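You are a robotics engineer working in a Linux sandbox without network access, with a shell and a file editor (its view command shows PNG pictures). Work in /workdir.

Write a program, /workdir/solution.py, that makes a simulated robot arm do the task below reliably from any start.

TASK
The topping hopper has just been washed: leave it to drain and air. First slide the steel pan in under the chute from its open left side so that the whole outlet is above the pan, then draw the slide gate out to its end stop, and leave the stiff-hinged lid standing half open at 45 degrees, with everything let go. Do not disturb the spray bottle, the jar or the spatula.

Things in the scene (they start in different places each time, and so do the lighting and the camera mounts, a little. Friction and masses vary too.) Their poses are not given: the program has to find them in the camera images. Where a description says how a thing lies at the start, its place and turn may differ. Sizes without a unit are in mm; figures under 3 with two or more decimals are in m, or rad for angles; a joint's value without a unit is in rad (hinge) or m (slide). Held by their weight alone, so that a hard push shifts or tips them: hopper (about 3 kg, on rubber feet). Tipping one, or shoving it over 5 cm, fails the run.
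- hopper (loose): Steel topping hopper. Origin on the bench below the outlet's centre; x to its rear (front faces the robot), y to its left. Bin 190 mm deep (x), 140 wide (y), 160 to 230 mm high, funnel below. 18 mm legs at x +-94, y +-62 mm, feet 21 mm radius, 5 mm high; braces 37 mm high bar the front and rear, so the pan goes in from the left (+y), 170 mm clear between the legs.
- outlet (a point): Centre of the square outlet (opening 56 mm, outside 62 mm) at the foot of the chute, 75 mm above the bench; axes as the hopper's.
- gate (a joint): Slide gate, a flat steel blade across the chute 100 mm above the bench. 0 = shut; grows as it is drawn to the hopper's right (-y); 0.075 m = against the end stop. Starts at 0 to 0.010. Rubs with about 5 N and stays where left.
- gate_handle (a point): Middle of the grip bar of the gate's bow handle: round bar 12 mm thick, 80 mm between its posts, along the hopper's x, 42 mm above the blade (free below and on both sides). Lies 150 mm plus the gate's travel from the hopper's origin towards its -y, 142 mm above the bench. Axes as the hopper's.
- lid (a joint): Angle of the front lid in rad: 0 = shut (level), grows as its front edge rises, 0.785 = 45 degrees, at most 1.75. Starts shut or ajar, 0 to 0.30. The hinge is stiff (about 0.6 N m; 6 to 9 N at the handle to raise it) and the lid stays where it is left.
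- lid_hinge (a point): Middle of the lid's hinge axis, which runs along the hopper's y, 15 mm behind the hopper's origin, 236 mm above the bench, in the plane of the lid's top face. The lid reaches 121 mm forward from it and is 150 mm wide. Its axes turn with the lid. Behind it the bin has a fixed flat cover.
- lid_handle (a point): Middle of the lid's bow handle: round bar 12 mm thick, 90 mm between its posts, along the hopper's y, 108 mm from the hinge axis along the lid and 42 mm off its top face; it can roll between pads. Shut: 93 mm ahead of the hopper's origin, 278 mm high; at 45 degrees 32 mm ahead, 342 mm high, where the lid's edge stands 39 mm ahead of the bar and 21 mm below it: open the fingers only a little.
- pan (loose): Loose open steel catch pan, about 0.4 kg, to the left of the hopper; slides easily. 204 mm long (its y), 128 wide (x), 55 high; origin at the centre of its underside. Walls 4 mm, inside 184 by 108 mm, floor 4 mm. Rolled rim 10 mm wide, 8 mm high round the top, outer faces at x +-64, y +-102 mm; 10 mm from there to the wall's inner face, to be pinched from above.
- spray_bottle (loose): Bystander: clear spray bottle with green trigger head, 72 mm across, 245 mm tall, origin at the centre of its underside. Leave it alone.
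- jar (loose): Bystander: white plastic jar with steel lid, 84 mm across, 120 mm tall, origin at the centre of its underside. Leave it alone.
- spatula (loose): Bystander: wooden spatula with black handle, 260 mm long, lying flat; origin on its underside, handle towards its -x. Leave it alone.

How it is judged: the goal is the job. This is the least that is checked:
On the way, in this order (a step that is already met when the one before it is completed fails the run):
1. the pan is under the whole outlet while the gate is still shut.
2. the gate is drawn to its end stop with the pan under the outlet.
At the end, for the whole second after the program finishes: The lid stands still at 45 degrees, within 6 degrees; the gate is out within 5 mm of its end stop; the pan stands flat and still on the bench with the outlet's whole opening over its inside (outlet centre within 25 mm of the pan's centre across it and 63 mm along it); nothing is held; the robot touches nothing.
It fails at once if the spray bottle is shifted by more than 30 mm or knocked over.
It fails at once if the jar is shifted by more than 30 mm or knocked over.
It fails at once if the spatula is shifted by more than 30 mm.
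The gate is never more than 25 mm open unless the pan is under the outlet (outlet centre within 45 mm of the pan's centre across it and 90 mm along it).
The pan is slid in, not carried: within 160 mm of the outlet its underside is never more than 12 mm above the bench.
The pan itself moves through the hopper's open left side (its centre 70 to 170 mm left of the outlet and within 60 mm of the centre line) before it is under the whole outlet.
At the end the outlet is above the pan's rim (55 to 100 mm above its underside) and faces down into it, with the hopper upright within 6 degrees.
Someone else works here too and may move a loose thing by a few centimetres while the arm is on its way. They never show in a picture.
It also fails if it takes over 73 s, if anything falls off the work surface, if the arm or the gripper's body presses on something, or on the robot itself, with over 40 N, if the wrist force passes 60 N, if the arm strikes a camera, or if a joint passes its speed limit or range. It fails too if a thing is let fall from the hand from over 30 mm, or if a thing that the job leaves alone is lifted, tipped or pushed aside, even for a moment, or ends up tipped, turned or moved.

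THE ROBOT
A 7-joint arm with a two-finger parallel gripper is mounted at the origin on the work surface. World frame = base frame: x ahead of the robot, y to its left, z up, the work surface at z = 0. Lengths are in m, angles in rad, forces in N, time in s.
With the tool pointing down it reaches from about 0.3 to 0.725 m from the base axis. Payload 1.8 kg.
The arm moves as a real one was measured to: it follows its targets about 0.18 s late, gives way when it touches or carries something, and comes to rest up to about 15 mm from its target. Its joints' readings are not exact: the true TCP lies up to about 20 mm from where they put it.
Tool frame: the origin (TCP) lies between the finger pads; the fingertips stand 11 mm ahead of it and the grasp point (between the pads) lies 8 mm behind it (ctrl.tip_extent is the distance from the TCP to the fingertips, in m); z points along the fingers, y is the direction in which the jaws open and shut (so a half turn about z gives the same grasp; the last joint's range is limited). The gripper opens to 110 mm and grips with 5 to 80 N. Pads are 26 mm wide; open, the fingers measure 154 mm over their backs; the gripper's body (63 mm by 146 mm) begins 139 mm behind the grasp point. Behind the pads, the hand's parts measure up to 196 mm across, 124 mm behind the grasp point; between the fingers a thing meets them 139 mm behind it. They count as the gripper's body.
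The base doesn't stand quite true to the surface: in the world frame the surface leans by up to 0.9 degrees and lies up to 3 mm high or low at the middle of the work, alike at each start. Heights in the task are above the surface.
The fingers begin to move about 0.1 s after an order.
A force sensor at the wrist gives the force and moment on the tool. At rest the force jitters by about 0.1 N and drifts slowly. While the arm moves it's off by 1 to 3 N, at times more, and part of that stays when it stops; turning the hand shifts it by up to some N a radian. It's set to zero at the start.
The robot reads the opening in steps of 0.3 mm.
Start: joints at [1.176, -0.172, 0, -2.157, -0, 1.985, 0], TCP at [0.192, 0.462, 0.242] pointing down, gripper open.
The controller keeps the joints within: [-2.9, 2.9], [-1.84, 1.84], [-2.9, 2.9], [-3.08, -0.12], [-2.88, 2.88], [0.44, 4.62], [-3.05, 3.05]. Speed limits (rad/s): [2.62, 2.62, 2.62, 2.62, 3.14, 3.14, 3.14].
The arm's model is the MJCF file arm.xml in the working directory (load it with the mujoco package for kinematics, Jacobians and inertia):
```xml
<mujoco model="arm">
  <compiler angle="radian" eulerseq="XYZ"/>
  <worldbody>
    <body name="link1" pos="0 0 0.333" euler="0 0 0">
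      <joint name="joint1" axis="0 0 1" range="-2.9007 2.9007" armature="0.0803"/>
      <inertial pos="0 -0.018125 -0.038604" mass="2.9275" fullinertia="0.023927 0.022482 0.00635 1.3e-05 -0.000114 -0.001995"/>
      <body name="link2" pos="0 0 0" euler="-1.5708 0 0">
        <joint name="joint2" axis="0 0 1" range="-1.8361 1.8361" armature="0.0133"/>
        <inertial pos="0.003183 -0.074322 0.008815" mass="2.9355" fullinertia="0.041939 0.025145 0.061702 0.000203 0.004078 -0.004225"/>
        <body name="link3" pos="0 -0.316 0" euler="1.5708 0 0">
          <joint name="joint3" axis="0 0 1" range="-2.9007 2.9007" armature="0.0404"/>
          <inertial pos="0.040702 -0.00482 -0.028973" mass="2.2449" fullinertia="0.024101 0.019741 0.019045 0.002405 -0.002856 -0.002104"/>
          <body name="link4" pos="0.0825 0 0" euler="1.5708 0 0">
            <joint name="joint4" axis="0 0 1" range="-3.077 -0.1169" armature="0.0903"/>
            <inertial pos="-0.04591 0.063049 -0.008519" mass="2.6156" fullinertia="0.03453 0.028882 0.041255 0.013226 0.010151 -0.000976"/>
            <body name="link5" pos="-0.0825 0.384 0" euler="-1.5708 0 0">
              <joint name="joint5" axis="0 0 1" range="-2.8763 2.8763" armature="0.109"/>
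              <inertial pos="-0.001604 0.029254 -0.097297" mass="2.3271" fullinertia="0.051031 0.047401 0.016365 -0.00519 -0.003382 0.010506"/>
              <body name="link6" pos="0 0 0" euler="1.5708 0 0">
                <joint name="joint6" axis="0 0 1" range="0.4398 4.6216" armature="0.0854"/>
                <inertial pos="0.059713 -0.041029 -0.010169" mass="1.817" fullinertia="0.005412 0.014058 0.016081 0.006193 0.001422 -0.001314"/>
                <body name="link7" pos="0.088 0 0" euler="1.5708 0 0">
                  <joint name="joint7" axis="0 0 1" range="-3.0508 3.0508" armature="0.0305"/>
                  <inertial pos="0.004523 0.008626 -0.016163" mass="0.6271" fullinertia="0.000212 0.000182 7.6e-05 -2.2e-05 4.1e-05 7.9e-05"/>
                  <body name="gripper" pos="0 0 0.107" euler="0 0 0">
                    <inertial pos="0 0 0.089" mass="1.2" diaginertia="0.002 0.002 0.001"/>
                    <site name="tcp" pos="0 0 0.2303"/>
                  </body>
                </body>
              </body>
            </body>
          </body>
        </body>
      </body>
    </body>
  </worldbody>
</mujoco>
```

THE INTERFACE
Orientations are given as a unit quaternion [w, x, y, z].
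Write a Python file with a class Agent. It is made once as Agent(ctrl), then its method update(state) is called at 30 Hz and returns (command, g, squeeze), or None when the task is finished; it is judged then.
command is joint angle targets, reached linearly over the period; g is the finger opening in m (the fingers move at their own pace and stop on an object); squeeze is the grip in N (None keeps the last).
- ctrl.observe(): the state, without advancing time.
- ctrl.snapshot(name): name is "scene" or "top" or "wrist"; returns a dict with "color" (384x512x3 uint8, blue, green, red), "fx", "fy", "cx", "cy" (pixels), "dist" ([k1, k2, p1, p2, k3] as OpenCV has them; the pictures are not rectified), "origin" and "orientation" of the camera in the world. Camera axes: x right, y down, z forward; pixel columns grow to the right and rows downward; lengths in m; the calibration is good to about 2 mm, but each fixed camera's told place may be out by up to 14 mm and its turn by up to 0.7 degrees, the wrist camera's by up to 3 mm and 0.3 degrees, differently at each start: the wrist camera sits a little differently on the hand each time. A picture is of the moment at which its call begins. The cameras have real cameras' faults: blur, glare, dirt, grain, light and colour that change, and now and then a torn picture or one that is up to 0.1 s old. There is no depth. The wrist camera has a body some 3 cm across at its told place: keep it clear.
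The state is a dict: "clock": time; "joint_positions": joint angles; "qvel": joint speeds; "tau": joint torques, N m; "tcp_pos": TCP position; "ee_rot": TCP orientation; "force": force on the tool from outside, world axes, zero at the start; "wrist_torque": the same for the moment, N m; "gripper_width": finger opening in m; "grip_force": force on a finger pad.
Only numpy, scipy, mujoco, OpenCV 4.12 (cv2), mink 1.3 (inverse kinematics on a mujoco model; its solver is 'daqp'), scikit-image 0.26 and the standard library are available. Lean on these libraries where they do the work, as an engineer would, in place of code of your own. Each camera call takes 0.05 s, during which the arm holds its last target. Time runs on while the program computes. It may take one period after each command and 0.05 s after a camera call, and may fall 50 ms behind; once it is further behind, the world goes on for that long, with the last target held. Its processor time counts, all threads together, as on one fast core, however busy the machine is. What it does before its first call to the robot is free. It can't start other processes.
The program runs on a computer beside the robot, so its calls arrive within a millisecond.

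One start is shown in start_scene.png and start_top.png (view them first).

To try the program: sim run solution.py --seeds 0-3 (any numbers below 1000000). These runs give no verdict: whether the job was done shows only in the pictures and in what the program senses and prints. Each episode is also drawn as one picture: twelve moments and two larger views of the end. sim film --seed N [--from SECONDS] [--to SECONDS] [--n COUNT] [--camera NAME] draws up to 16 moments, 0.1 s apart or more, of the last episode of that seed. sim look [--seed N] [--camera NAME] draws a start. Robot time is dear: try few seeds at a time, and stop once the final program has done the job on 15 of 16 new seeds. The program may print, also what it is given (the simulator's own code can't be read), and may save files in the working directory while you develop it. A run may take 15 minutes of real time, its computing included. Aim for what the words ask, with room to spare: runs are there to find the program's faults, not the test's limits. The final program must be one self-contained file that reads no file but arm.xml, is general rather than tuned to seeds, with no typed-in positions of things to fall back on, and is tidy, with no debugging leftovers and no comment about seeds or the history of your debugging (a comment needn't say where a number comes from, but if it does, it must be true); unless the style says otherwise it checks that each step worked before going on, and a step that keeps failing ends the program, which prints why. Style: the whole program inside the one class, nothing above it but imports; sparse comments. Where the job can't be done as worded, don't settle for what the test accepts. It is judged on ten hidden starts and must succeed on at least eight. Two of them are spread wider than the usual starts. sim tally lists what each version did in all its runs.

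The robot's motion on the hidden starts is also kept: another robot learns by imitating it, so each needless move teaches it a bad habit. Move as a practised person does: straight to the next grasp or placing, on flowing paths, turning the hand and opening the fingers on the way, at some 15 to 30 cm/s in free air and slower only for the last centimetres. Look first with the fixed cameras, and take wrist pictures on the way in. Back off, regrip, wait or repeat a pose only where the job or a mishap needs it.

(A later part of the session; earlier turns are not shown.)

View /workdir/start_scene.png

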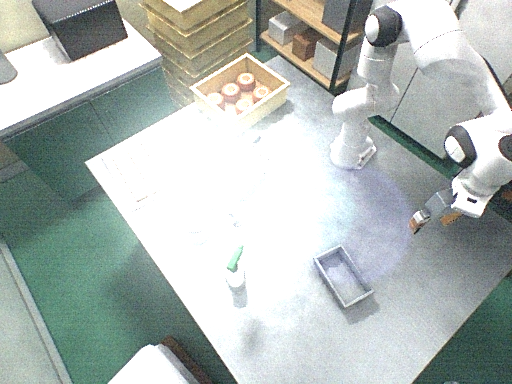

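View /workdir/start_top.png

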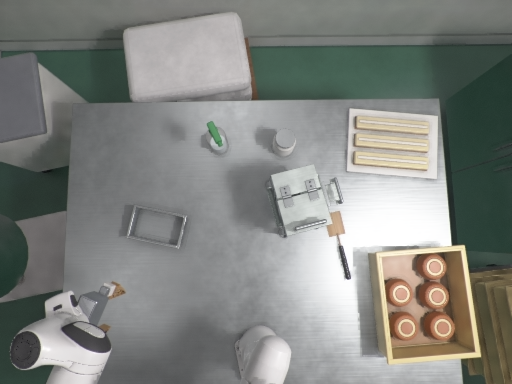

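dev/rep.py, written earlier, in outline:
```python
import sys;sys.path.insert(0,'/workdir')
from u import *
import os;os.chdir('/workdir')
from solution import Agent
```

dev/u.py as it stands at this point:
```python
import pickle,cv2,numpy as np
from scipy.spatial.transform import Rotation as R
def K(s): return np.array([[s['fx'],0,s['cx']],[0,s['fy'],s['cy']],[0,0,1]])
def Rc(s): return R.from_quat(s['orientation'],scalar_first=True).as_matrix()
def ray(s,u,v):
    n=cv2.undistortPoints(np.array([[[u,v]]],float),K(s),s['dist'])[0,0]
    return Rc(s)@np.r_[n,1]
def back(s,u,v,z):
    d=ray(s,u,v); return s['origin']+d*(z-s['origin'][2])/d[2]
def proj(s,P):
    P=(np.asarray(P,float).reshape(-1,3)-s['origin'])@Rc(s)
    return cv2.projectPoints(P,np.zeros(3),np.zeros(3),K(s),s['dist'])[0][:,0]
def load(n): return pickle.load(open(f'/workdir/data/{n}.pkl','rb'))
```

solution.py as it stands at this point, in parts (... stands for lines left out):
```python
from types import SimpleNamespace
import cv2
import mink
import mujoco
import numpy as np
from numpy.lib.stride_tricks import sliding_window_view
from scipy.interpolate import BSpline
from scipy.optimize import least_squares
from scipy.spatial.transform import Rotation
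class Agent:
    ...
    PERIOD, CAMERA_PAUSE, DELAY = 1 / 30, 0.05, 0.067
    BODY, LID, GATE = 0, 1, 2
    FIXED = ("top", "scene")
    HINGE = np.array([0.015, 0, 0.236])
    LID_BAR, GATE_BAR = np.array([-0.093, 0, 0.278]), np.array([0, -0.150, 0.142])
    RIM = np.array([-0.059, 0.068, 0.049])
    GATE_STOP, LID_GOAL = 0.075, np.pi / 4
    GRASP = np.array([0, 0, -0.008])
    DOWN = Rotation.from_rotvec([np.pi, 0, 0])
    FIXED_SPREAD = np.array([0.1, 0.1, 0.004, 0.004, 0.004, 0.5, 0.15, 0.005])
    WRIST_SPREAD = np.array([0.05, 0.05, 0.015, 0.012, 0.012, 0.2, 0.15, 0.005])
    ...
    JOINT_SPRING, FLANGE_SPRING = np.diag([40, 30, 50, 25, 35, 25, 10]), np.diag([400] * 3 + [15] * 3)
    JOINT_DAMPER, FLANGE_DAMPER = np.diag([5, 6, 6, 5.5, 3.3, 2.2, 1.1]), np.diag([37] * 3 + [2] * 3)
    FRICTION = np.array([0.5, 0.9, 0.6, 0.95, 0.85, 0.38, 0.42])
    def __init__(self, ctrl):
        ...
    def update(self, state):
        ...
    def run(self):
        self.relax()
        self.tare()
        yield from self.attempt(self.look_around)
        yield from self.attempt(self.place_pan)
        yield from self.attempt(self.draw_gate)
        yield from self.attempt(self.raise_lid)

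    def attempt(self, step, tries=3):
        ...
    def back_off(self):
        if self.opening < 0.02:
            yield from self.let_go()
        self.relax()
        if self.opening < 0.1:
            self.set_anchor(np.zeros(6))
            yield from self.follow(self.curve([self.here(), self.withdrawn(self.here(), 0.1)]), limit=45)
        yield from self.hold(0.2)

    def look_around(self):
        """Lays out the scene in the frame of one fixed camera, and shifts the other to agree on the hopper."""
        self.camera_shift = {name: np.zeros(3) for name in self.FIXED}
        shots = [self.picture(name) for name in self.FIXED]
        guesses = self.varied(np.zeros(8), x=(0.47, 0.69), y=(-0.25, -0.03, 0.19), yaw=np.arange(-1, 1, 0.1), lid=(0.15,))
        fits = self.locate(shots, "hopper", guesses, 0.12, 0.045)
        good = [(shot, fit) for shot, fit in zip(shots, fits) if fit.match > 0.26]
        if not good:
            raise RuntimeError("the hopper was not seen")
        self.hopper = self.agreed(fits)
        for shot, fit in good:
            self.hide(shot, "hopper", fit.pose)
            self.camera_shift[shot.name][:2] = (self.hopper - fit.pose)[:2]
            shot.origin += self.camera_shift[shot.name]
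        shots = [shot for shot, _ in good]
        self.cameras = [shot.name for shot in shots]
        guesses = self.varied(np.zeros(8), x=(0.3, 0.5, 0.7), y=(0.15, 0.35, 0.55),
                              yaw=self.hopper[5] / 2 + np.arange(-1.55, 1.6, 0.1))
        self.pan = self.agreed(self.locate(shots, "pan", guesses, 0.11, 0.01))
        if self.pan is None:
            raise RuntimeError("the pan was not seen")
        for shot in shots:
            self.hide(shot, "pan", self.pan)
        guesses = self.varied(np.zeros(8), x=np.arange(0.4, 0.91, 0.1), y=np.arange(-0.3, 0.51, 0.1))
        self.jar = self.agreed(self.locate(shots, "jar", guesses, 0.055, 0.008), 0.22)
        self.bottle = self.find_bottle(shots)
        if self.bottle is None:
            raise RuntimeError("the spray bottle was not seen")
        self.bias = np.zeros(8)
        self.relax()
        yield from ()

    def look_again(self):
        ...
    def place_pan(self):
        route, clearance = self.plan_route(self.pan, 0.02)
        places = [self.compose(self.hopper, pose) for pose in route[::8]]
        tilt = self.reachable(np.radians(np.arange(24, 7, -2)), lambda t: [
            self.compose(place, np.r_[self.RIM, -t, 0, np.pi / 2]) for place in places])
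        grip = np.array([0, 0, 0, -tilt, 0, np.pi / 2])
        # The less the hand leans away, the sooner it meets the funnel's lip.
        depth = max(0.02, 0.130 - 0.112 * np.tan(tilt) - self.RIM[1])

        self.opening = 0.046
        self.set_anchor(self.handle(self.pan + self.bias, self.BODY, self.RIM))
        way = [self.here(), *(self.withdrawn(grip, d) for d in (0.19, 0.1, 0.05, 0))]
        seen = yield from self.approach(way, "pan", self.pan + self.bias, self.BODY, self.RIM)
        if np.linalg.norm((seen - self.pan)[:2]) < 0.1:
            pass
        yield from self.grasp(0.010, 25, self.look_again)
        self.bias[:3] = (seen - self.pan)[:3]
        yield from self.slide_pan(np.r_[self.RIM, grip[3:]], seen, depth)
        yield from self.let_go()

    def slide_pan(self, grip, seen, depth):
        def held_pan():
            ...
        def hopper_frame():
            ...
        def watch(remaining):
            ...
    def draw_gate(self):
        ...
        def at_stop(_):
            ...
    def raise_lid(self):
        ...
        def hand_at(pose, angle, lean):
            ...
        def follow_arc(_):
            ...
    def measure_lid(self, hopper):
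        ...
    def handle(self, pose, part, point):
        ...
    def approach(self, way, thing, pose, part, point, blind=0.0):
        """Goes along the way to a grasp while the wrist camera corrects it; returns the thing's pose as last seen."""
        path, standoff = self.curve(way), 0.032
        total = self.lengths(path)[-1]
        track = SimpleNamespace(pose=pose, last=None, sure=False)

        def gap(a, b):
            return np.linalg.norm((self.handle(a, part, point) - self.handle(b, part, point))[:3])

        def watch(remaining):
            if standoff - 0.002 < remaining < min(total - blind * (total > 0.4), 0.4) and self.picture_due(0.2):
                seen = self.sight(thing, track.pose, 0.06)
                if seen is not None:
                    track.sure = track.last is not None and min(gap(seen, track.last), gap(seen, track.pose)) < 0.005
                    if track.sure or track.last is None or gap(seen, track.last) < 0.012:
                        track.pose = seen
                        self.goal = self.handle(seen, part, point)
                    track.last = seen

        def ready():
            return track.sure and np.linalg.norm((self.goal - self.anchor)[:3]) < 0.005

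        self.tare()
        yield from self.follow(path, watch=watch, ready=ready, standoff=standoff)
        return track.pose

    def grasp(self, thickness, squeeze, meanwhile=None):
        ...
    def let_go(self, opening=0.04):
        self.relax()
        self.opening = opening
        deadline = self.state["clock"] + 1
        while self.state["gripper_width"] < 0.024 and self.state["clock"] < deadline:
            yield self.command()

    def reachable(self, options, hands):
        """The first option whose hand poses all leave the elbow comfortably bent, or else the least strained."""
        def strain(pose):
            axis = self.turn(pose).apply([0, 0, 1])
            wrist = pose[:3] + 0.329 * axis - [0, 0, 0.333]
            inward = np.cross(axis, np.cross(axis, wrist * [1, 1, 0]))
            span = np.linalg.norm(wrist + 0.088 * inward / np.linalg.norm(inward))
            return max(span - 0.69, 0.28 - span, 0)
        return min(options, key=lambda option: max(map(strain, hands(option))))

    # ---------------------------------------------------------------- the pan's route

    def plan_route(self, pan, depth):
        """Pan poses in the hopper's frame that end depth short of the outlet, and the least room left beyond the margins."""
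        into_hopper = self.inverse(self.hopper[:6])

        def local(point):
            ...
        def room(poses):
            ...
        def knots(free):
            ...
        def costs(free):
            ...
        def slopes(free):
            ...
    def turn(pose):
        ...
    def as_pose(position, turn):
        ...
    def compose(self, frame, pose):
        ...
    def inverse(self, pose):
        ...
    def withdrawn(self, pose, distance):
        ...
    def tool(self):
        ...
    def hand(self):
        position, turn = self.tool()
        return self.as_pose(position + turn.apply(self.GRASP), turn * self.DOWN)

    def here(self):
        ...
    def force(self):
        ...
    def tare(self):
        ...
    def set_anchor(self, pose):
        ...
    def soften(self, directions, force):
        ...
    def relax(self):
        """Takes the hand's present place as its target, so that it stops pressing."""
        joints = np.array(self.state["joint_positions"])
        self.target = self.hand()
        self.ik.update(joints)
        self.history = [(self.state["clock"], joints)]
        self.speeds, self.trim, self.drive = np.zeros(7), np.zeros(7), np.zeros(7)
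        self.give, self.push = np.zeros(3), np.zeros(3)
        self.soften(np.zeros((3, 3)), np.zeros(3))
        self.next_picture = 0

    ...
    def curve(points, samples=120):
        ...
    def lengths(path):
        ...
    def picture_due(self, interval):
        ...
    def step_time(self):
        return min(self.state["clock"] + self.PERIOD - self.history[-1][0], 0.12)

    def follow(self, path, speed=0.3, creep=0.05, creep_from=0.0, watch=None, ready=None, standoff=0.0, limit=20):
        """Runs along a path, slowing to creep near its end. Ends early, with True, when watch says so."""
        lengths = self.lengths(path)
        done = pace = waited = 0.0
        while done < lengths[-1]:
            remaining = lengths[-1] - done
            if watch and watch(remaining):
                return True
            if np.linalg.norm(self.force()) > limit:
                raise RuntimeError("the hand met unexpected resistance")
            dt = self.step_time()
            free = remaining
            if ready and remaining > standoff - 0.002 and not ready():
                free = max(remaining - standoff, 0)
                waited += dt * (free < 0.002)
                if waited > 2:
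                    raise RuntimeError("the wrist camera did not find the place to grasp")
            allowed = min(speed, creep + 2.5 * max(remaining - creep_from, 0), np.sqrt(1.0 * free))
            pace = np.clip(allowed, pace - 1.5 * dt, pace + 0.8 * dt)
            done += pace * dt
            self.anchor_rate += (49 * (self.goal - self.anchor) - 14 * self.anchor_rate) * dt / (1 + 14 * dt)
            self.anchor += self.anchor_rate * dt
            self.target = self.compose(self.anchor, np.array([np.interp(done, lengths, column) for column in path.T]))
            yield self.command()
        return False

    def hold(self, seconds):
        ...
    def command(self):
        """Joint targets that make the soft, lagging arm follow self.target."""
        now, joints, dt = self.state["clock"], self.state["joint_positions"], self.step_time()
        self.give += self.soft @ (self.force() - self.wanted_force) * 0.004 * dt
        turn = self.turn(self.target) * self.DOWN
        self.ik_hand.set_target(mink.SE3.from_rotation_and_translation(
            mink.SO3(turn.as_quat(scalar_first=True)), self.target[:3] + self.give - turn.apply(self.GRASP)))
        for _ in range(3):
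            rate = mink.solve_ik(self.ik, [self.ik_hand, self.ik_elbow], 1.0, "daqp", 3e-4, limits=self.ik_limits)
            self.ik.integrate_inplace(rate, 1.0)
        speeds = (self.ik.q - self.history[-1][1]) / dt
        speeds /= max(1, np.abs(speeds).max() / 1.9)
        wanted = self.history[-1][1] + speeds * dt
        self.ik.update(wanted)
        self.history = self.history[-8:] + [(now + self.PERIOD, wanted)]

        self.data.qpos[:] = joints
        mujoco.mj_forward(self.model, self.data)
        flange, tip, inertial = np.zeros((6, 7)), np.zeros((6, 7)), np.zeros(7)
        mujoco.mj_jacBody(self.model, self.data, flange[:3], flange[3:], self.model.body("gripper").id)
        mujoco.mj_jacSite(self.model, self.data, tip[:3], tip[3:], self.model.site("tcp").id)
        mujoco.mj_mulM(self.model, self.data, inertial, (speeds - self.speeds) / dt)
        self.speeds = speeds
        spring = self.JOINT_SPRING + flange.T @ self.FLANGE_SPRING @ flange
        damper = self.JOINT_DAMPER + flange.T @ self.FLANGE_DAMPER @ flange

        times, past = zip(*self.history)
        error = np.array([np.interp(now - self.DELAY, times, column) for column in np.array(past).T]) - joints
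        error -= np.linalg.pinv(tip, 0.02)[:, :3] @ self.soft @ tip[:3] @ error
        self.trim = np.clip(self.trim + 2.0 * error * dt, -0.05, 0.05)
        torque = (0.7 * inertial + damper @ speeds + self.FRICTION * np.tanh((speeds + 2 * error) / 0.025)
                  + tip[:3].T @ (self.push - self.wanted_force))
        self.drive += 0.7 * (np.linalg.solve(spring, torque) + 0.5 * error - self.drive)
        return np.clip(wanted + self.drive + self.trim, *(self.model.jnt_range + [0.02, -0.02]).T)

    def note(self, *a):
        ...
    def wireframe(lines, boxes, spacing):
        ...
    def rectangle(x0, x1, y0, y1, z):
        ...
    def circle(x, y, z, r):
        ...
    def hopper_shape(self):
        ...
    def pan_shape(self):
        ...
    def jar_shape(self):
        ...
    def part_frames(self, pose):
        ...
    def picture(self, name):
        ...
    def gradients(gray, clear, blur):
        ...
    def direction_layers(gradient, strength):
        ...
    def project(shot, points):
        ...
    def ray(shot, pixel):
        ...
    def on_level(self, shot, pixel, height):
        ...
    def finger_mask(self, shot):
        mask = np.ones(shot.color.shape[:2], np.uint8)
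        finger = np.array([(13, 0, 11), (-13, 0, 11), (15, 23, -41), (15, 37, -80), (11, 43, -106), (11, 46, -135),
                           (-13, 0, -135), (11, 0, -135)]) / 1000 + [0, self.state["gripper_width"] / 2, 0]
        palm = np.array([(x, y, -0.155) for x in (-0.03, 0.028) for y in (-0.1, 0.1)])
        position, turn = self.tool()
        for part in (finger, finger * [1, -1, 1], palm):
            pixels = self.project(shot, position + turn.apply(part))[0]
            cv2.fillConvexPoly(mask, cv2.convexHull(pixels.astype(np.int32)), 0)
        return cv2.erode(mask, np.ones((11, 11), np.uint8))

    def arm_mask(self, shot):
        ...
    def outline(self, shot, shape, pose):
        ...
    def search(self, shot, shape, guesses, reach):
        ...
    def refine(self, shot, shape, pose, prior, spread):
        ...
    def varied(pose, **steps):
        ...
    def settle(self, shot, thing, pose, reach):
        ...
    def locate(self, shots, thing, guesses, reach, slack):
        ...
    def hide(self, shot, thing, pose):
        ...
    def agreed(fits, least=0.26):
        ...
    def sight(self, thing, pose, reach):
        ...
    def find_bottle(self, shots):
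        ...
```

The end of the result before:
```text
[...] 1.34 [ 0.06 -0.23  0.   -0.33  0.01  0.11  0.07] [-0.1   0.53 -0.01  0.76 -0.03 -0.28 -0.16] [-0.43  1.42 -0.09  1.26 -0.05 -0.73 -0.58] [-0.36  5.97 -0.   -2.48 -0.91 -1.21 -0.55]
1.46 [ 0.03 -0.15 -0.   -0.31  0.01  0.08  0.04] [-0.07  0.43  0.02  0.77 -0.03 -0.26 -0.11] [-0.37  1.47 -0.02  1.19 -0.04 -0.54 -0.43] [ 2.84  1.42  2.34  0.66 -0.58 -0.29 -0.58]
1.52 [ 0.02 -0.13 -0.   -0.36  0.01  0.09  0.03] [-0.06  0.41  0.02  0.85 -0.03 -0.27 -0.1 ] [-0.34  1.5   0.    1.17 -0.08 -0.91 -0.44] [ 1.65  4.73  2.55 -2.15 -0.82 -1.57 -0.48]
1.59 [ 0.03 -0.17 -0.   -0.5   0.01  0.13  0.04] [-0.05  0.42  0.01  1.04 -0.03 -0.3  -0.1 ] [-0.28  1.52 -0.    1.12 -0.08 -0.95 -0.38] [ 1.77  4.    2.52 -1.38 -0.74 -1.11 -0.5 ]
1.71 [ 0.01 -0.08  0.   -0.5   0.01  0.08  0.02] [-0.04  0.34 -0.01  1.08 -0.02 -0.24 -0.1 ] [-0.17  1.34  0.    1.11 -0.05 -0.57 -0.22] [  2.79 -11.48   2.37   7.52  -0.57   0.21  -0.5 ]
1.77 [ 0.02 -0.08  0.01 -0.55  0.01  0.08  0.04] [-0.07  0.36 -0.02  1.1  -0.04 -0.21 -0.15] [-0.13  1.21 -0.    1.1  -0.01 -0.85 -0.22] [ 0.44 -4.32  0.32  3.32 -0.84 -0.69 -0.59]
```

```bash
cd /workdir/dev; python - <<'E'
from rep import *
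import mujoco
np.set_printoptions(precision=2)
def f(st):
    a.data.qpos[:]=st['joint_positions'];a.data.qvel[:]=st['qvel'];mujoco.mj_forward(a.model,a.data)
    J=np.zeros((6,7));mujoco.mj_jacBody(a.model,a.data,J[:3],J[3:],a.model.body('gripper').id)
    K=a.JOINT_SPRING+J.T@a.FLANGE_SPRING@J;D=a.JOINT_DAMPER+J.T@a.FLANGE_DAMPER@J
    return np.linalg.solve(K,st['tau']-a.data.qfrc_bias+D@st['qvel'])
L=load('run_4')['log']
for i in range(3,len(L),2):
    st=L[i]['st'];print('%.2f'%st['clock'],f(st),L[i-3]['cmd']-st['joint_positions'])
L=load('sur_19')['log']
for i in range(72,100,2):
    st=L[i][0];print('%.2f'%st['clock'],f(st),L[i-3][1]-st['joint_positions'],st['qvel'])
print(np.abs([l[0]['qvel'] for l in L]).max(0))
E
```

```text
0.93 [-0.01  0.07 -0.01  0.07 -0.01 -0.04 -0.03] [-0.01  0.04 -0.01  0.04 -0.   -0.02 -0.02]
0.99 [-0.03  0.19 -0.03  0.21 -0.02 -0.09 -0.09] [-0.03  0.18 -0.03  0.2  -0.02 -0.09 -0.09]
1.06 [-0.04  0.22 -0.03  0.24 -0.02 -0.1  -0.09] [-0.04  0.22 -0.03  0.24 -0.02 -0.1  -0.1 ]
1.18 [-0.03  0.22 -0.01  0.25 -0.02 -0.1  -0.07] [-0.03  0.18 -0.01  0.2  -0.01 -0.08 -0.07]
1.24 [-0.04  0.26 -0.02  0.27 -0.02 -0.12 -0.1 ] [-0.04  0.29 -0.03  0.33 -0.02 -0.12 -0.11]
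1.31 [-0.05  0.26 -0.01  0.27 -0.02 -0.13 -0.08] [-0.05  0.3  -0.01  0.38 -0.02 -0.14 -0.1 ]
1.43 [-0.03  0.26  0.01  0.27 -0.02 -0.13 -0.06] [-0.03  0.23  0.    0.38 -0.02 -0.11 -0.06]
1.49 [-0.03  0.26  0.    0.27 -0.02 -0.17 -0.07] [-0.04  0.31 -0.    0.58 -0.02 -0.17 -0.09]
1.56 [-0.03  0.26  0.02  0.26 -0.03 -0.17 -0.06] [-0.04  0.28  0.02  0.65 -0.03 -0.18 -0.07]
1.68 [-0.02  0.2   0.01  0.26 -0.02 -0.14 -0.04] [-0.02  0.18  0.02  0.68 -0.02 -0.13 -0.05]
1.74 [-0.01  0.19  0.01  0.26 -0.02 -0.17 -0.05] [-0.02  0.21  0.01  0.87 -0.02 -0.18 -0.05]
1.81 [-0.03  0.21 -0.    0.26 -0.02 -0.15 -0.08] [-0.03  0.21 -0.01  0.97 -0.02 -0.16 -0.07]
2.55 [-0.01  0.03  0.02  0.05  0.01 -0.04 -0.01] [-0.01  0.03  0.02  0.05  0.01 -0.03 -0.02] [-0.    0.02  0.02  0.04  0.   -0.07 -0.  ]
2.62 [-0.    0.05  0.02  0.07 -0.01 -0.05  0.01] [-0.01  0.05  0.02  0.07 -0.01 -0.05 -0.  ] [-0.    0.08  0.05  0.13 -0.   -0.18  0.  ]
2.68 [ 0.01  0.07  0.02  0.1  -0.03 -0.07  0.03] [ 0.    0.07  0.02  0.1  -0.03 -0.07  0.02] [ 0.    0.17  0.09  0.28 -0.04 -0.33 -0.  ]
2.75 [ 0.02  0.1   0.02  0.14 -0.05 -0.09  0.06] [ 0.02  0.1   0.02  0.13 -0.05 -0.09  0.05] [ 0.04  0.31  0.11  0.45 -0.2  -0.49  0.12]
2.82 [ 0.03  0.13  0.02  0.17 -0.06 -0.11  0.07] [ 0.03  0.13  0.01  0.17 -0.06 -0.11  0.07] [ 0.12  0.45  0.11  0.65 -0.33 -0.65  0.27]
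2.88 [ 0.03  0.16  0.01  0.21 -0.07 -0.13  0.08] [ 0.03  0.15  0.01  0.21 -0.07 -0.13  0.07] [ 0.2   0.61  0.1   0.84 -0.39 -0.79  0.36]
2.95 [ 0.04  0.18  0.01  0.24 -0.06 -0.15  0.07] [ 0.04  0.18  0.01  0.24 -0.06 -0.15  0.07] [ 0.26  0.75  0.07  1.03 -0.39 -0.9   0.38]
3.02 [ 0.03  0.19  0.    0.26 -0.06 -0.15  0.06] [ 0.04  0.19 -0.    0.27 -0.06 -0.16  0.06] [ 0.3   0.86  0.04  1.17 -0.35 -0.96  0.36]
3.08 [ 0.03  0.19 -0.    0.26 -0.05 -0.15  0.05] [ 0.04  0.2  -0.01  0.28 -0.05 -0.16  0.05] [ 0.3   0.93  0.    1.19 -0.29 -0.98  0.3 ]
3.15 [ 0.03  0.18 -0.01  0.26 -0.04 -0.14  0.04] [ 0.03  0.19 -0.01  0.29 -0.04 -0.16  0.04] [ 0.26  0.95 -0.    1.17 -0.23 -0.91  0.24]
3.22 [ 0.02  0.16 -0.01  0.26 -0.03 -0.13  0.03] [ 0.03  0.17 -0.01  0.28 -0.04 -0.14  0.03] [ 0.19  0.91  0.    1.15 -0.18 -0.75  0.18]
3.28 [ 0.02  0.13 -0.01  0.22 -0.03 -0.11  0.02] [ 0.02  0.14 -0.02  0.24 -0.03 -0.12  0.02] [ 0.13  0.78 -0.01  1.08 -0.13 -0.56  0.11]
3.35 [ 0.01  0.09 -0.01  0.17 -0.02 -0.09  0.02] [ 0.01  0.1  -0.02  0.18 -0.02 -0.1   0.01] [ 0.08  0.57 -0.03  0.85 -0.07 -0.41  0.05]
3.42 [ 0.01  0.06 -0.01  0.12 -0.02 -0.07  0.02] [ 0.01  0.07 -0.01  0.14 -0.02 -0.07  0.01] [ 0.03  0.37 -0.03  0.59 -0.03 -0.28  0.01]
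[0.46 0.95 0.57 1.19 0.77 0.98 1.83]
```

```bash
cd /workdir; python - <<'E'
s=open('solution.py').read()
def rp(a,b,n=1):
    global s
    assert s.count(a)>=1,a
    s=s.replace(a,b)
rp('''        way = [self.here(), *(self.withdrawn(grip, d) for d in (0.19, 0.1, 0.05, 0))]
''','''        way = [self.here(), *(grip + [0, 0, height, 0, 0, 0] for height in (0.17, 0.1, 0.05, 0))]
''')
rp('''        if np.linalg.norm((seen - self.pan)[:2]) < 0.1:
            pass
''','')
rp('''        path, standoff = self.curve(way), 0.032
''','''        path, standoff = self.curve([way[0], *map(self.pulled_in, way[1:-2]), *way[-2:]]), 0.032
''')
i=s.index('    def reachable(');j=s.index("    # ---------------------------------------------------------------- the pan's route")
s=s[:i]+'''    def span(self, pose):
        """The distance from shoulder to wrist with the hand at this pose; the straight arm spans 0.72."""
        axis = self.turn(pose).apply([0, 0, 1])
        wrist = pose[:3] + 0.329 * axis - [0, 0, 0.333]
        inward = np.cross(axis, np.cross(axis, wrist * [1, 1, 0]))
        return np.linalg.norm(wrist + 0.088 * inward / np.linalg.norm(inward))

    def reachable(self, options, hands):
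        """The first option whose hand poses all leave the elbow comfortably bent, or else the least strained."""
        return min(options, key=lambda option: max(max(s - 0.685, 0.3 - s, 0) for s in map(self.span, hands(option))))

    def pulled_in(self, waypoint):
        pose = self.compose(self.anchor, waypoint)
        pose[:2] *= 1 - 1.15 * max(self.span(pose) - 0.68, 0) / np.linalg.norm(pose[:2])
        return self.compose(self.inverse(self.anchor), pose)

'''+s[j:]
rp('''            pace = np.clip(allowed,''','''            # The arm's controller caps each joint's error, and with it the speed the joint can follow.
            allowed = min(allowed, max(pace, 0.03) * 0.19 / max(self.effort, 1e-3))
            pace = np.clip(allowed,''')
rp('''        self.next_picture = 0
''','''        self.effort = self.next_picture = 0
''')
rp('''        times, past = zip''','''        self.effort = np.abs(np.linalg.solve(spring, damper @ speeds)).max()

        times, past = zip''')
rp('''        speeds /= max(1, np.abs(speeds).max() / 1.9)''','''        speeds /= max(1, np.abs(speeds).max() / 1.8)''')
rp('''        position, turn = self.tool()
        for part in (finger, finger * [1, -1, 1], palm):
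            pixels = self.project(shot, position + turn.apply(part))[0]
''','''        for part in (finger, finger * [1, -1, 1], palm):
            pixels = self.project(shot, shot.origin + (part - self.mount[0]) @ self.mount[1] @ shot.axes.T)[0]
''')
rp('''        self.relax()
        self.tare()
        yield from self.attempt(self.look''','''        raw, (position, turn) = self.ctrl.snapshot("wrist"), self.tool()
        self.mount = (turn.inv().apply(raw["origin"] - position),
                      (turn.inv() * Rotation.from_quat(raw["orientation"], scalar_first=True)).as_matrix())
        self.relax()
        self.tare()
        yield from self.attempt(self.look''')
rp('''        self.bias = np.zeros(8)
        self.relax()
''','''        self.bias = np.zeros(8)
        self.state = self.ctrl.observe()
        self.relax()
''')
rp("        return min(self.state[\"clock\"] + self.PERIOD - self.history[-1][0], 0.12)","        return min(self.state[\"clock\"] + self.PERIOD - self.history[-1][0], 0.1)")
rp("            if standoff - 0.002 < remaining < min(total - blind * (total > 0.4), 0.4) and","            if standoff - 0.002 < remaining < min(total - blind * (total > 0.4), 0.3) and")
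open('solution.py','w').write(s)
E
cat > dev/fake.py <<'E'
import sys,os;sys.path.insert(0,'/workdir');os.chdir('/workdir')
from u import *
import mujoco
from types import SimpleNamespace as NS
from solution import Agent
np.set_printoptions(precision=1,suppress=True,linewidth=200)
class Sim:
    def __init__(s,seed):
        s.cap=load(f'cap_{seed}');s.m=mujoco.MjModel.from_xml_path('arm.xml');s.m.opt.gravity[:]=0;s.m.opt.timestep=1/600
        s.m.dof_frictionloss[:]=[.6,1.1,.7,1.15,1.03,.47,.52];s.m.dof_solimp[:,:2]=.999
        s.d=mujoco.MjData(s.m);s.d.qpos[:]=s.cap['st']['joint_positions'];mujoco.mj_forward(s.m,s.d)
        s.T=[-1,0];s.C=[s.d.qpos.copy()]*2;s.w=.11;s.g=.11;s.F=np.zeros(3)
    def adv(s,dt,cmd=None):
        s.T=s.T[-8:]+[s.d.time+dt];s.C=s.C[-8:]+[s.C[-1] if cmd is None else cmd];C=np.array(s.C).T;J=np.zeros((6,7));A=Agent
        for i in range(round(dt*600)):
            if i%4==0:
                c=np.array([np.interp(s.d.time-.06,s.T,x) for x in C]);mujoco.mj_jacBody(s.m,s.d,J[:3],J[3:],8)
                K=A.JOINT_SPRING+J.T@A.FLANGE_SPRING@J;D=A.JOINT_DAMPER+J.T@A.FLANGE_DAMPER@J
            s.d.qfrc_applied[:]=K@np.clip(c-s.d.qpos,-.265,.265)-D@s.d.qvel+s.d.qfrc_bias;mujoco.mj_step(s.m,s.d)
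        s.w+=np.clip(max(s.g,.011)-s.w,-.25*dt,.25*dt)
    def observe(s):
        t=s.d.site('tcp');return dict(clock=s.d.time,joint_positions=s.d.qpos.copy(),qvel=s.d.qvel.copy(),tcp_pos=t.xpos.copy(),ee_rot=R.from_matrix(t.xmat.reshape(3,3)).as_quat(scalar_first=True),force=s.F.copy(),gripper_width=s.w,grip_force=50*(s.w<.012))
    def snapshot(s,n): s.adv(.05);return s.cap[n][0]
class A(Agent):
    def sight(s,thing,pose,reach):
        s.ctrl.adv(.05);s.state=s.ctrl.observe();return pose.copy()
    def note(s,*a):
        if a[0]=='gate': s.ctrl.F=s.turn(s.anchor).apply([0,1,0])*(10 if a[1]>s.GATE_STOP-s.hopper_near[7] else 0)
        if a[0]=='gate end': s.ctrl.F=np.zeros(3)
    def soften(s,d,f): s.soft,s.wanted_force=d*0,f*0
    def settle(s,shot,thing,pose,reach):
        return super().settle(shot,thing,pose,reach) if s.ctrl.d.time<.5 else NS(pose=pose,match=.3,view=.5)
    def command(s):
        s.push=np.zeros(3);s.soft=s.soft*0;return super().command()
def boxes(a):
    h=a.hopper;fr=a.part_frames(h)
    return [(fr[p],np.array(lo)/1e3,np.array(hi)/1e3) for p,lo,hi in[(0,(-97,-77,160),(97,77,240)),(0,(-70,-95,145),(70,95,160)),(0,(-103,53,0),(-85,71,170)),(1,(-106,-75,232),(11,75,238))]]
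def run(seed,verbose=0):
    c=Sim(seed);a=A(c);L=[]
    while c.d.time<73:
        r=a.update(c.observe())
        if r is None:break
        c.g=r[1];L.append((a.state['clock'],a.hand(),a.target.copy(),c.d.qpos.copy(),c.d.qvel.copy(),c.w,a.effort));c.adv(1/30,r[0])
    T=np.array([l[0] for l in L]);H=np.array([l[1] for l in L]);TG=np.array([l[2] for l in L]);Q=np.array([l[3] for l in L]);V=np.array([l[4] for l in L])
    E=H-np.array([np.interp(T-.1,T,x) for x in TG.T]).T
    g=np.stack(np.meshgrid([-1,0,1],np.linspace(-1,1,7)),-1).reshape(-1,2);cl=[];cb=[]
    for l in L:
        w=l[5]/2
        pts=[np.c_[g*[x,y],np.full(len(g),z)] for x,y,z in[(.013,w+.002,-.019),(.015,w+.023,.033),(.015,w+.037,.072),(.02,w+.045,.124),(.032,.073,.139),(.032,.073,.2),(.045,.045,.24)]]+[np.array([[.085,-.017,.2]])]
        P=l[1][:3]+a.turn(l[1]).apply(np.vstack(pts))
        cl.append(min(np.linalg.norm(np.maximum(np.maximum(lo-(P-o)@ax,(P-o)@ax-hi),0),axis=1).min() for (ax,o),lo,hi in boxes(a)[:3 if l[0]>T[-1]-3 else 4]))
        cb.append(min(np.linalg.norm(P-np.r_[h,.228],axis=1).min() for h in a.bottle.head)-.017)
    print(seed,'T %.1f'%T[-1],'err %.0f'%(1e3*np.linalg.norm(E[:,:3],axis=1).max()),'vmax',abs(V).max(0),'q4',Q[:,3].min().round(2),Q[:,3].max().round(2),'q6',Q[:,5].max().round(1),'q3',abs(Q[:,2]).max().round(1),'clear %.0f@%.1f'%(1e3*min(cl),T[np.argmin(cl)]),'bottle %.0f@%.1f'%(1e3*min(cb),T[np.argmin(cb)]))
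    if verbose:
        for i in range(1,len(L),verbose): print('%.2f'%T[i],H[i,:3]*1e3,E[i]*1e3,'v %.0f'%(1e3*np.linalg.norm(H[i,:3]-H[i-1,:3])/(T[i]-T[i-1])),'%.2f'%L[i][6],Q[i],'%.0f'%(cl[i]*1e3))
if __name__=='__main__':
    for s in sys.argv[2:]: run(int(s),int(sys.argv[1]))
E
cd dev; export OMP_NUM_THREADS=1; python fake.py 5 4; python fake.py 0 0 2 3 5 7 13 14 21 23 | grep -v Done
```

```text
Done: pan under the outlet, gate drawn, lid at 45 degrees.
4 T 15.9 err 13 vmax [0.7 1.1 0.5 1.3 0.5 1.  1.7] q4 -2.47 -1.12 q6 2.4 q3 0.3 clear 2@5.7 bottle 200@4.8
0.18 [192.5 461.9 251. ] [-0.9  0.1  0.1  1.1 -0.3 -0.6] v 0 0.02 [ 1.2 -0.2 -0.  -2.2  0.   2.  -0. ] 436
0.35 [196.2 461.4 250.5] [-4.9  0.2  0.6  6.4 -0.1 -3.2] v 63 0.08 [ 1.2 -0.2 -0.  -2.1 -0.   2.  -0. ] 445
0.52 [225.2 457.  247.5] [-5.8 -1.4  1.6  6.2 -1.  -1.8] v 253 0.14 [ 1.1 -0.1 -0.  -2.1 -0.   1.9 -0.1] 438
0.68 [279.2 450.8 238.6] [ 1.3 -3.5 -0.2  0.4  0.6 -2.9] v 352 0.16 [ 1.1  0.  -0.1 -1.9 -0.   1.9 -0.2] 428
0.90 [341.2 448.  221.5] [ 1.2 -1.6 -5.4  0.4  5.3 -5.6] v 250 0.20 [ 1.   0.2 -0.1 -1.7 -0.1  1.8 -0.3] 414
1.12 [395.3 446.7 210. ] [-3.5  0.5 -0.6 -1.3  1.  -1.5] v 237 0.19 [ 1.   0.4 -0.1 -1.5 -0.1  1.6 -0.4] 405
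1.33 [444.3 444.1 190.3] [ 1.3 -2.2  3.1 -1.   1.5 -1.7] v 237 0.12 [ 0.9  0.6 -0.1 -1.2 -0.1  1.5 -0.5] 401
1.55 [469.  453.5 138.6] [ 3.8 -1.5  2.6  0.3  3.6  1.9] v 352 0.04 [ 0.9  0.7 -0.  -1.1 -0.1  1.6 -0.5] 412
1.77 [469.7 465.2  81.1] [-1.5  4.4 -7.9  0.7  1.6  5.3] v 207 0.02 [ 0.9  0.8 -0.  -1.1 -0.1  1.6 -0.5] 431
1.93 [470.6 464.   65.2] [-1.5  2.3 -2.  -1.7 -0.6  4.7] v 55 0.01 [ 0.9  0.8 -0.  -1.1 -0.1  1.7 -0.5] 433
2.10 [472.9 462.1  58.5] [ 0.6  0.2  4.8  2.8 -0.4  2.1] v 48 0.00 [ 0.9  0.8 -0.  -1.2 -0.1  1.7 -0.5] 432
2.27 [472.8 461.3  50.4] [ 0.5 -0.6  1.4  1.9  1.4  2.6] v 32 0.00 [ 0.9  0.9 -0.  -1.2 -0.1  1.7 -0.5] 435
2.58 [471.  461.9  48.5] [-0.9  7.9 -0.5  0.5  3.6  0.5] v 12 0.17 [ 0.9  0.9 -0.  -1.2 -0.1  1.7 -0.5] 437
2.75 [476.8 440.4  49.3] [  6.2  10.9   0.3   9.2 -19.   -3. ] v 188 0.15 [ 0.8  0.8 -0.  -1.3 -0.2  1.8 -0.5] 417
2.97 [465.1 384.7  51.7] [-3.8 -8.1  2.7 -4.3  8.5 -5.7] v 236 0.12 [ 0.8  0.6 -0.  -1.6 -0.2  1.9 -0.5] 362
3.13 [462.2 358.4  47.3] [-5.2 -6.2 -1.7 -4.2  5.9 -1.8] v 127 0.11 [ 0.8  0.6 -0.  -1.7 -0.2  1.9 -0.5] 338
3.35 [463.2 330.   46.8] [-2.2  2.1 -2.2 -0.9 -1.1  0.2] v 137 0.09 [ 0.8  0.5 -0.  -1.8 -0.2  2.  -0.6] 312
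3.52 [463.1 300.4  48.6] [-0.8  0.7 -0.4 -1.6  0.   0.5] v 195 0.08 [ 0.7  0.4 -0.  -1.9 -0.2  2.  -0.6] 283
3.73 [461.2 261.2  49.1] [-0.7 -1.8  0.1 -0.1  2.2 -2.6] v 152 0.07 [ 0.7  0.4 -0.  -2.  -0.3  2.1 -0.6] 245
3.90 [459.1 235.2  48.6] [-1.2  0.4 -0.4 -0.2  0.1  0.5] v 162 0.07 [ 0.7  0.3 -0.  -2.1 -0.3  2.1 -0.7] 220
4.12 [457.  199.2  48.5] [-1.1  1.1 -0.5 -0.5  0.9 -0.4] v 155 0.06 [ 0.6  0.3 -0.1 -2.2 -0.3  2.2 -0.7] 186
4.28 [456.2 170.4  48.8] [-0.2  0.5 -0.2 -0.2  0.1  0.5] v 181 0.05 [ 0.6  0.2 -0.1 -2.2 -0.3  2.2 -0.7] 157
4.50 [453.6 133.7  48.9] [-0.4  0.5 -0.1  0.3  0.8 -0.7] v 156 0.05 [ 0.5  0.2 -0.1 -2.3 -0.4  2.3 -0.8] 121
4.72 [451.   97.   48.8] [-0.5  0.5 -0.2 -0.2 -0.1  0.9] v 175 0.04 [ 0.5  0.1 -0.1 -2.4 -0.4  2.3 -0.8] 85
4.88 [449.1  69.5  48.9] [-0.4  1.3 -0.1  0.2  0.4  0.1] v 166 0.04 [ 0.4  0.1 -0.1 -2.4 -0.4  2.3 -0.8] 58
5.05 [447.4  41.3  48.9] [-0.2 -1.2 -0.1 -0.1  0.1  0.3] v 157 0.03 [ 0.3  0.1 -0.1 -2.4 -0.5  2.3 -0.9] 33
5.22 [446.3  22.3  49.1] [ 0.  -3.2  0.1  0.4  0.4 -1.6] v 85 0.02 [ 0.3  0.1 -0.1 -2.5 -0.5  2.4 -0.9] 20
5.38 [445.8  13.8  49.2] [ 0.3 -0.9  0.2  0.3  0.2 -1. ] v 35 0.01 [ 0.3  0.1 -0.1 -2.5 -0.5  2.4 -0.9] 15
5.55 [445.6  14.6  49. ] [ 0.1  0.5  0.   0.9 -0.5  2. ] v 17 0.01 [ 0.3  0.1 -0.  -2.5 -0.5  2.4 -0.9] 14
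5.72 [445.6  15.4  49.5] [-0.   0.4 -2.1  0.4 -1.2  2.5] v 14 0.03 [ 0.2  0.1 -0.  -2.5 -0.5  2.4 -0.9] 2
5.88 [444.5  19.7  65.8] [-0.4 -2.9 -6.6 -1.8  2.9 -2.7] v 173 0.08 [ 0.2  0.  -0.  -2.5 -0.5  2.3 -0.9] 5
6.05 [437.4  35.7 109.4] [ 1.3 -1.2 -3.3 -0.5  4.9 -2.6] v 347 0.10 [ 0.3 -0.1  0.  -2.4 -0.4  2.2 -1. ] 12
6.22 [417.   51.9 161.9] [-0.3  2.8  4.6 -0.3 -2.2  0.3] v 337 0.08 [ 0.3 -0.2  0.  -2.4 -0.4  2.1 -1. ] 11
6.38 [397.3  57.6 206.7] [-3.5  0.9  2.8  0.2 -6.5  1.8] v 275 0.07 [ 0.3 -0.3  0.  -2.4 -0.3  1.9 -1. ] 34
6.55 [386.7  58.2 251.2] [-2.4 -1.  -1.  -1.2 -2.   2.5] v 283 0.06 [ 0.3 -0.4  0.  -2.4 -0.3  1.8 -1. ] 33
6.72 [382.   54.5 299.7] [-0.5  1.5 -0.4 -3.4  0.4 10.8] v 296 0.04 [ 0.3 -0.4  0.  -2.3 -0.3  1.7 -1. ] 35
6.88 [383.1  35.3 342.4] [-0.1  2.9  3.4 -3.4 -2.9 12.1] v 274 0.06 [ 0.3 -0.5 -0.  -2.2 -0.3  1.7 -1. ] 60
7.05 [389.2  -1.  365.7] [-1.1 -1.7  3.7  0.8 -3.1 -0. ] v 258 0.06 [ 0.2 -0.5 -0.1 -2.2 -0.2  1.6 -0.9] 76
7.22 [398.3 -39.2 374.2] [-1.6 -3.5  0.3  2.7 -3.1 -4.4] v 231 0.06 [ 0.1 -0.5 -0.1 -2.2 -0.2  1.7 -0.9] 84
7.38 [409.1 -75.3 378.3] [-1.1 -0.8 -1.5  0.7 -1.9 -2. ] v 230 0.07 [ 0.  -0.5 -0.2 -2.1 -0.1  1.7 -0.8] 88
7.55 [ 420.1 -114.7  380.1] [-0.3  0.4 -1.3 -0.3  0.9  0.1] v 256 0.08 [-0.1 -0.4 -0.2 -2.1 -0.   1.7 -0.8] 90
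7.72 [ 431.1 -157.9  378.8] [ 0.5 -1.3 -0.9 -0.9 -2.3  0.2] v 272 0.10 [-0.2 -0.4 -0.2 -2.   0.   1.7 -0.8] 92
7.93 [ 443.9 -211.5  369.7] [-0.3 -0.9 -0.9 -1.4 -0.5  6.2] v 246 0.11 [-0.3 -0.2 -0.2 -1.9  0.1  1.7 -0.8] 98
8.15 [ 459.4 -258.8  347.8] [ 0.4  0.1  2.3  1.6 -0.7 -0.6] v 286 0.07 [-0.4 -0.1 -0.2 -1.8  0.3  1.7 -0.7] 112
8.37 [ 472.1 -280.4  289.1] [  0.6 -10.    1.    5.6  -0.1 -12.1] v 347 0.09 [-0.5  0.1 -0.2 -1.8  0.3  1.7 -0.7] 103
8.53 [ 478.7 -257.3  235.8] [ 1.5  0.1 -4.4  2.4  9.8  1. ] v 344 0.07 [-0.5  0.1 -0.1 -1.9  0.3  1.9 -0.7] 73
8.75 [ 482.7 -233.1  186.6] [-0.3  8.7 -2.  -2.5  7.2  3.7] v 163 0.04 [-0.5  0.1 -0.1 -2.1  0.3  2.  -0.7] 34
8.92 [ 483.7 -233.8  167.8] [-1.8  1.   2.3 -3.1 -2.1 -2.8] v 103 0.02 [-0.6  0.1 -0.  -2.1  0.3  2.1 -0.7] 32
9.08 [ 485.7 -233.2  151.4] [-1.5 -3.   0.9 -1.8 -1.5 -5.2] v 98 0.01 [-0.6  0.1 -0.  -2.1  0.4  2.1 -0.7] 31
9.25 [ 488.7 -226.9  139.4] [ 0.5  0.7 -2.6 -0.8  3.7  0.5] v 62 0.00 [-0.6  0.1 -0.  -2.1  0.4  2.1 -0.7] 30
9.42 [ 489.3 -226.   139.5] [ 1.1  1.7 -2.5 -1.1  3.4  2.6] v 16 0.02 [-0.6  0.1 -0.  -2.1  0.4  2.1 -0.7] 39
9.58 [ 488.2 -233.4  142.1] [ 0.6  2.9  0.1 -2.5 -2.4 -1.9] v 86 0.03 [-0.6  0.1 -0.  -2.1  0.4  2.1 -0.7] 47
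9.75 [ 486.3 -252.2  145.1] [-0.2  0.8  3.1  1.4 -7.5 -2.7] v 119 0.03 [-0.6  0.1 -0.  -2.1  0.4  2.1 -0.7] 65
9.92 [ 485.1 -270.5  143.5] [-0.3 -1.1  1.5  1.4 -5.8 -2.9] v 101 0.03 [-0.6  0.2 -0.  -2.   0.4  2.1 -0.8] 82
10.08 [ 485.3 -281.9  140.8] [ 0.7 -0.5 -1.2  1.5 -2.  -1.9] v 52 0.02 [-0.7  0.2 -0.  -2.   0.3  2.1 -0.8] 93
10.25 [ 485.3 -288.4  141.2] [ 1.3  0.7 -0.8  1.9 -1.9 -1.9] v 37 0.01 [-0.7  0.2 -0.  -2.   0.3  2.1 -0.8] 99
10.42 [ 484.4 -293.8  143.2] [ 0.7  0.4  1.2  0.4 -3.4 -3.5] v 31 0.01 [-0.7  0.2 -0.  -2.   0.3  2.1 -0.8] 105
10.58 [ 483.8 -297.4  143.4] [ 0.4  0.3  1.4 -0.5 -4.6 -4.8] v 18 0.01 [-0.7  0.2 -0.  -2.   0.3  2.1 -0.8] 108
10.75 [ 483.6 -300.2  142.2] [ 0.4  0.8  0.2  0.5 -2.9 -3.5] v 20 0.01 [-0.7  0.2 -0.  -2.   0.3  2.1 -0.8] 111
10.92 [ 483.4 -303.7  141.6] [ 0.4  0.6 -0.4  0.9 -1.4 -2.7] v 23 0.01 [-0.7  0.2  0.  -2.   0.3  2.1 -0.8] 107
11.08 [ 483.3 -304.5  143.3] [ 0.4 -0.8 -3.4 -0.1 -1.   0.3] v 36 0.04 [-0.7  0.2  0.  -2.   0.3  2.  -0.8] 103
11.25 [ 480.9 -306.7  165.7] [ 1.6  2.8 -6.7  4.4  0.6  5.4] v 210 0.06 [-0.7  0.2  0.  -1.9  0.3  2.  -0.8] 106
11.42 [ 471.5 -314.1  215.8] [ 0.1 -0.1 -1.2  2.7  1.3  5.5] v 355 0.10 [-0.7  0.1 -0.  -1.9  0.3  1.9 -0.7] 122
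11.58 [ 459.7 -313.1  269.4] [-1.8 -1.8  6.4 -2.5 -4.9  0.2] v 300 0.12 [-0.7  0.1 -0.  -1.9  0.3  1.8 -0.6] 132
11.75 [ 449.7 -301.7  309.3] [-1.3 -1.   3.8 -1.4 -4.5 -0.8] v 238 0.15 [-0.7 -0.  -0.  -1.8  0.3  1.8 -0.4] 129
11.92 [ 441.9 -283.   342.2] [ 1.3 -1.1 -0.6  1.2  0.4  0.5] v 235 0.16 [-0.7 -0.1  0.  -1.9  0.2  1.7 -0.2] 127
12.08 [ 432.3 -255.7  371.6] [ 1.3 -1.1 -1.2  1.8  1.5 -0. ] v 256 0.17 [-0.7 -0.2  0.  -1.9  0.2  1.7  0.1] 126
12.30 [ 419.4 -210.6  401.1] [-0.8 -0.4  1.  -0.6 -1.1  8. ] v 243 0.18 [-0.7 -0.3  0.1 -2.   0.2  1.7  0.4] 125
12.52 [ 411.4 -161.2  416.6] [ 0.1 -0.7 -0.6  1.3 -2.  -1.9] v 259 0.18 [-0.7 -0.5  0.1 -2.   0.2  1.7  0.7] 125
12.73 [ 403.8 -109.   422.8] [-0.4 -1.1 -0.5 -0.4  3.3 -1.3] v 259 0.17 [-0.6 -0.6  0.2 -2.1  0.2  1.7  1. ] 131
12.90 [400.1 -72.  413. ] [-3.8  1.9 10.7 -9.9  1.9 -6.7] v 242 0.08 [-0.6 -0.7  0.3 -2.2  0.2  1.7  1.3] 152
13.12 [410.3 -68.6 346.8] [-2.2  4.5 -4.  -1.4 -2.3 -7.6] v 287 0.05 [-0.5 -0.7  0.2 -2.4  0.2  1.9  1.3] 85
13.28 [415.3 -76.2 317.7] [-1.2 -2.8 -9.9  5.3  8.4  2.4] v 116 0.04 [-0.4 -0.6  0.2 -2.4  0.2  2.   1.3] 56
13.45 [420.4 -75.9 310.6] [ 1.4 -2.4 -2.   3.8  4.9  2.8] v 37 0.03 [-0.4 -0.6  0.2 -2.4  0.1  2.   1.3] 48
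13.62 [422.1 -72.3 306.8] [ 1.7  1.3  1.8  0.7 -0.8  3. ] v 29 0.03 [-0.3 -0.6  0.1 -2.4  0.1  2.   1.4] 44
13.78 [420.7 -73.  306. ] [0.4 0.6 1.  0.2 1.  2.3] v 15 0.06 [-0.3 -0.6  0.1 -2.4  0.1  2.   1.4] 46
13.95 [420.3 -75.2 307.9] [ -3.4  -1.3  -1.4  -3.  -18.   -0.2] v 32 0.16 [-0.3 -0.6  0.1 -2.4  0.1  2.   1.4] 48
14.12 [427.6 -75.  318.8] [-5.  -0.6 -0.2 -3.9 -4.  -1.1] v 104 0.17 [-0.3 -0.4  0.1 -2.2  0.   1.8  1.4] 60
14.28 [444.3 -75.1 325.4] [ 1.7  0.1 -2.3 -0.5  4.9 -0.3] v 100 0.18 [-0.2 -0.2  0.1 -2.   0.   1.7  1.5] 66
14.45 [456.  -76.4 329.6] [ 3.4 -0.6 -5.1  1.6 10.8 -0.3] v 63 0.13 [-0.2 -0.1  0.1 -1.8 -0.   1.5  1.5] 69
14.62 [461.8 -76.9 337.1] [ 2.  -0.5 -1.6  1.9  7.   0.3] v 57 0.09 [-0.2  0.   0.  -1.7 -0.   1.4  1.5] 77
14.78 [464.7 -75.9 344.1] [ 0.1  0.7  3.1  2.8 -4.   3. ] v 34 0.06 [-0.2  0.1  0.  -1.6 -0.   1.4  1.5] 84
14.95 [466.9 -75.6 344.8] [ 0.2  1.2  2.7  4.3 -1.7  3.9] v 22 0.00 [-0.2  0.1  0.  -1.6 -0.   1.3  1.5] 84
15.17 [466.7 -76.1 343.6] [-0.2 -0.3 -0.3  0.1  0.7 -0.8] v 1 0.00 [-0.2  0.1  0.  -1.6 -0.   1.3  1.5] 83
15.33 [466.8 -76.  343.7] [-0.3  0.1 -0.8 -0.1 -0.1  0.2] v 2 0.08 [-0.2  0.1  0.  -1.6 -0.   1.3  1.5] 79
15.50 [470.6 -76.4 356.7] [-2.5  0.2 -4.4  0.1  0.8 -0.4] v 149 0.15 [-0.2  0.1  0.  -1.5 -0.   1.3  1.5] 92
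15.67 [480.7 -76.8 388.8] [-1.9  0.6  1.6  0.4  0.7 -0.7] v 186 0.08 [-0.1  0.2  0.  -1.3 -0.   1.2  1.5] 124
15.83 [488.2 -77.4 404.5] [ 1.   0.3  4.8 -0.2 -5.  -1.2] v 49 0.00 [-0.1  0.2  0.  -1.3 -0.   1.1  1.5] 140
0 T 16.3 err 12 vmax [0.7 1.  0.4 1.2 0.6 1.  1.4] q4 -2.57 -1.2 q6 2.4 q3 0.2 clear 2@6.0 bottle 179@3.9
2 T 16.1 err 20 vmax [0.7 0.9 0.4 1.3 0.5 1.3 1.6] q4 -2.51 -0.43 q6 2.3 q3 0.2 clear 2@5.5 bottle 107@4.6
3 T 15.8 err 20 vmax [0.7 1.  0.4 1.4 0.5 1.3 1.7] q4 -2.29 -0.49 q6 2.2 q3 0.2 clear 1@5.4 bottle 68@5.5
5 T 16.7 err 18 vmax [0.6 1.1 0.6 1.3 0.4 1.6 1.6] q4 -2.73 -0.94 q6 2.9 q3 0.3 clear 10@13.9 bottle 75@5.2
7 T 15.7 err 13 vmax [0.7 1.  0.5 1.4 0.6 1.2 1.7] q4 -2.27 -0.72 q6 2.3 q3 0.3 clear 2@5.4 bottle 28@4.9
13 T 16.2 err 14 vmax [0.6 0.9 0.5 1.3 0.4 1.2 1.8] q4 -2.29 -0.7 q6 2.3 q3 0.4 clear 13@6.3 bottle 50@4.8
14 T 15.8 err 14 vmax [0.7 1.1 0.4 1.1 0.7 0.9 1.4] q4 -2.69 -1.24 q6 2.5 q3 0.2 clear 2@5.6 bottle 157@1.9
21 T 15.9 err 15 vmax [0.7 1.  0.4 1.4 0.6 1.4 1.6] q4 -2.26 -0.87 q6 2.4 q3 0.2 clear 2@6.0 bottle 74@4.3
23 T 15.9 err 29 vmax [0.7 0.9 0.4 1.4 0.6 1.3 1.5] q4 -2.32 -0.89 q6 2.5 q3 0.2 clear 6@5.9 bottle 48@5.3
```

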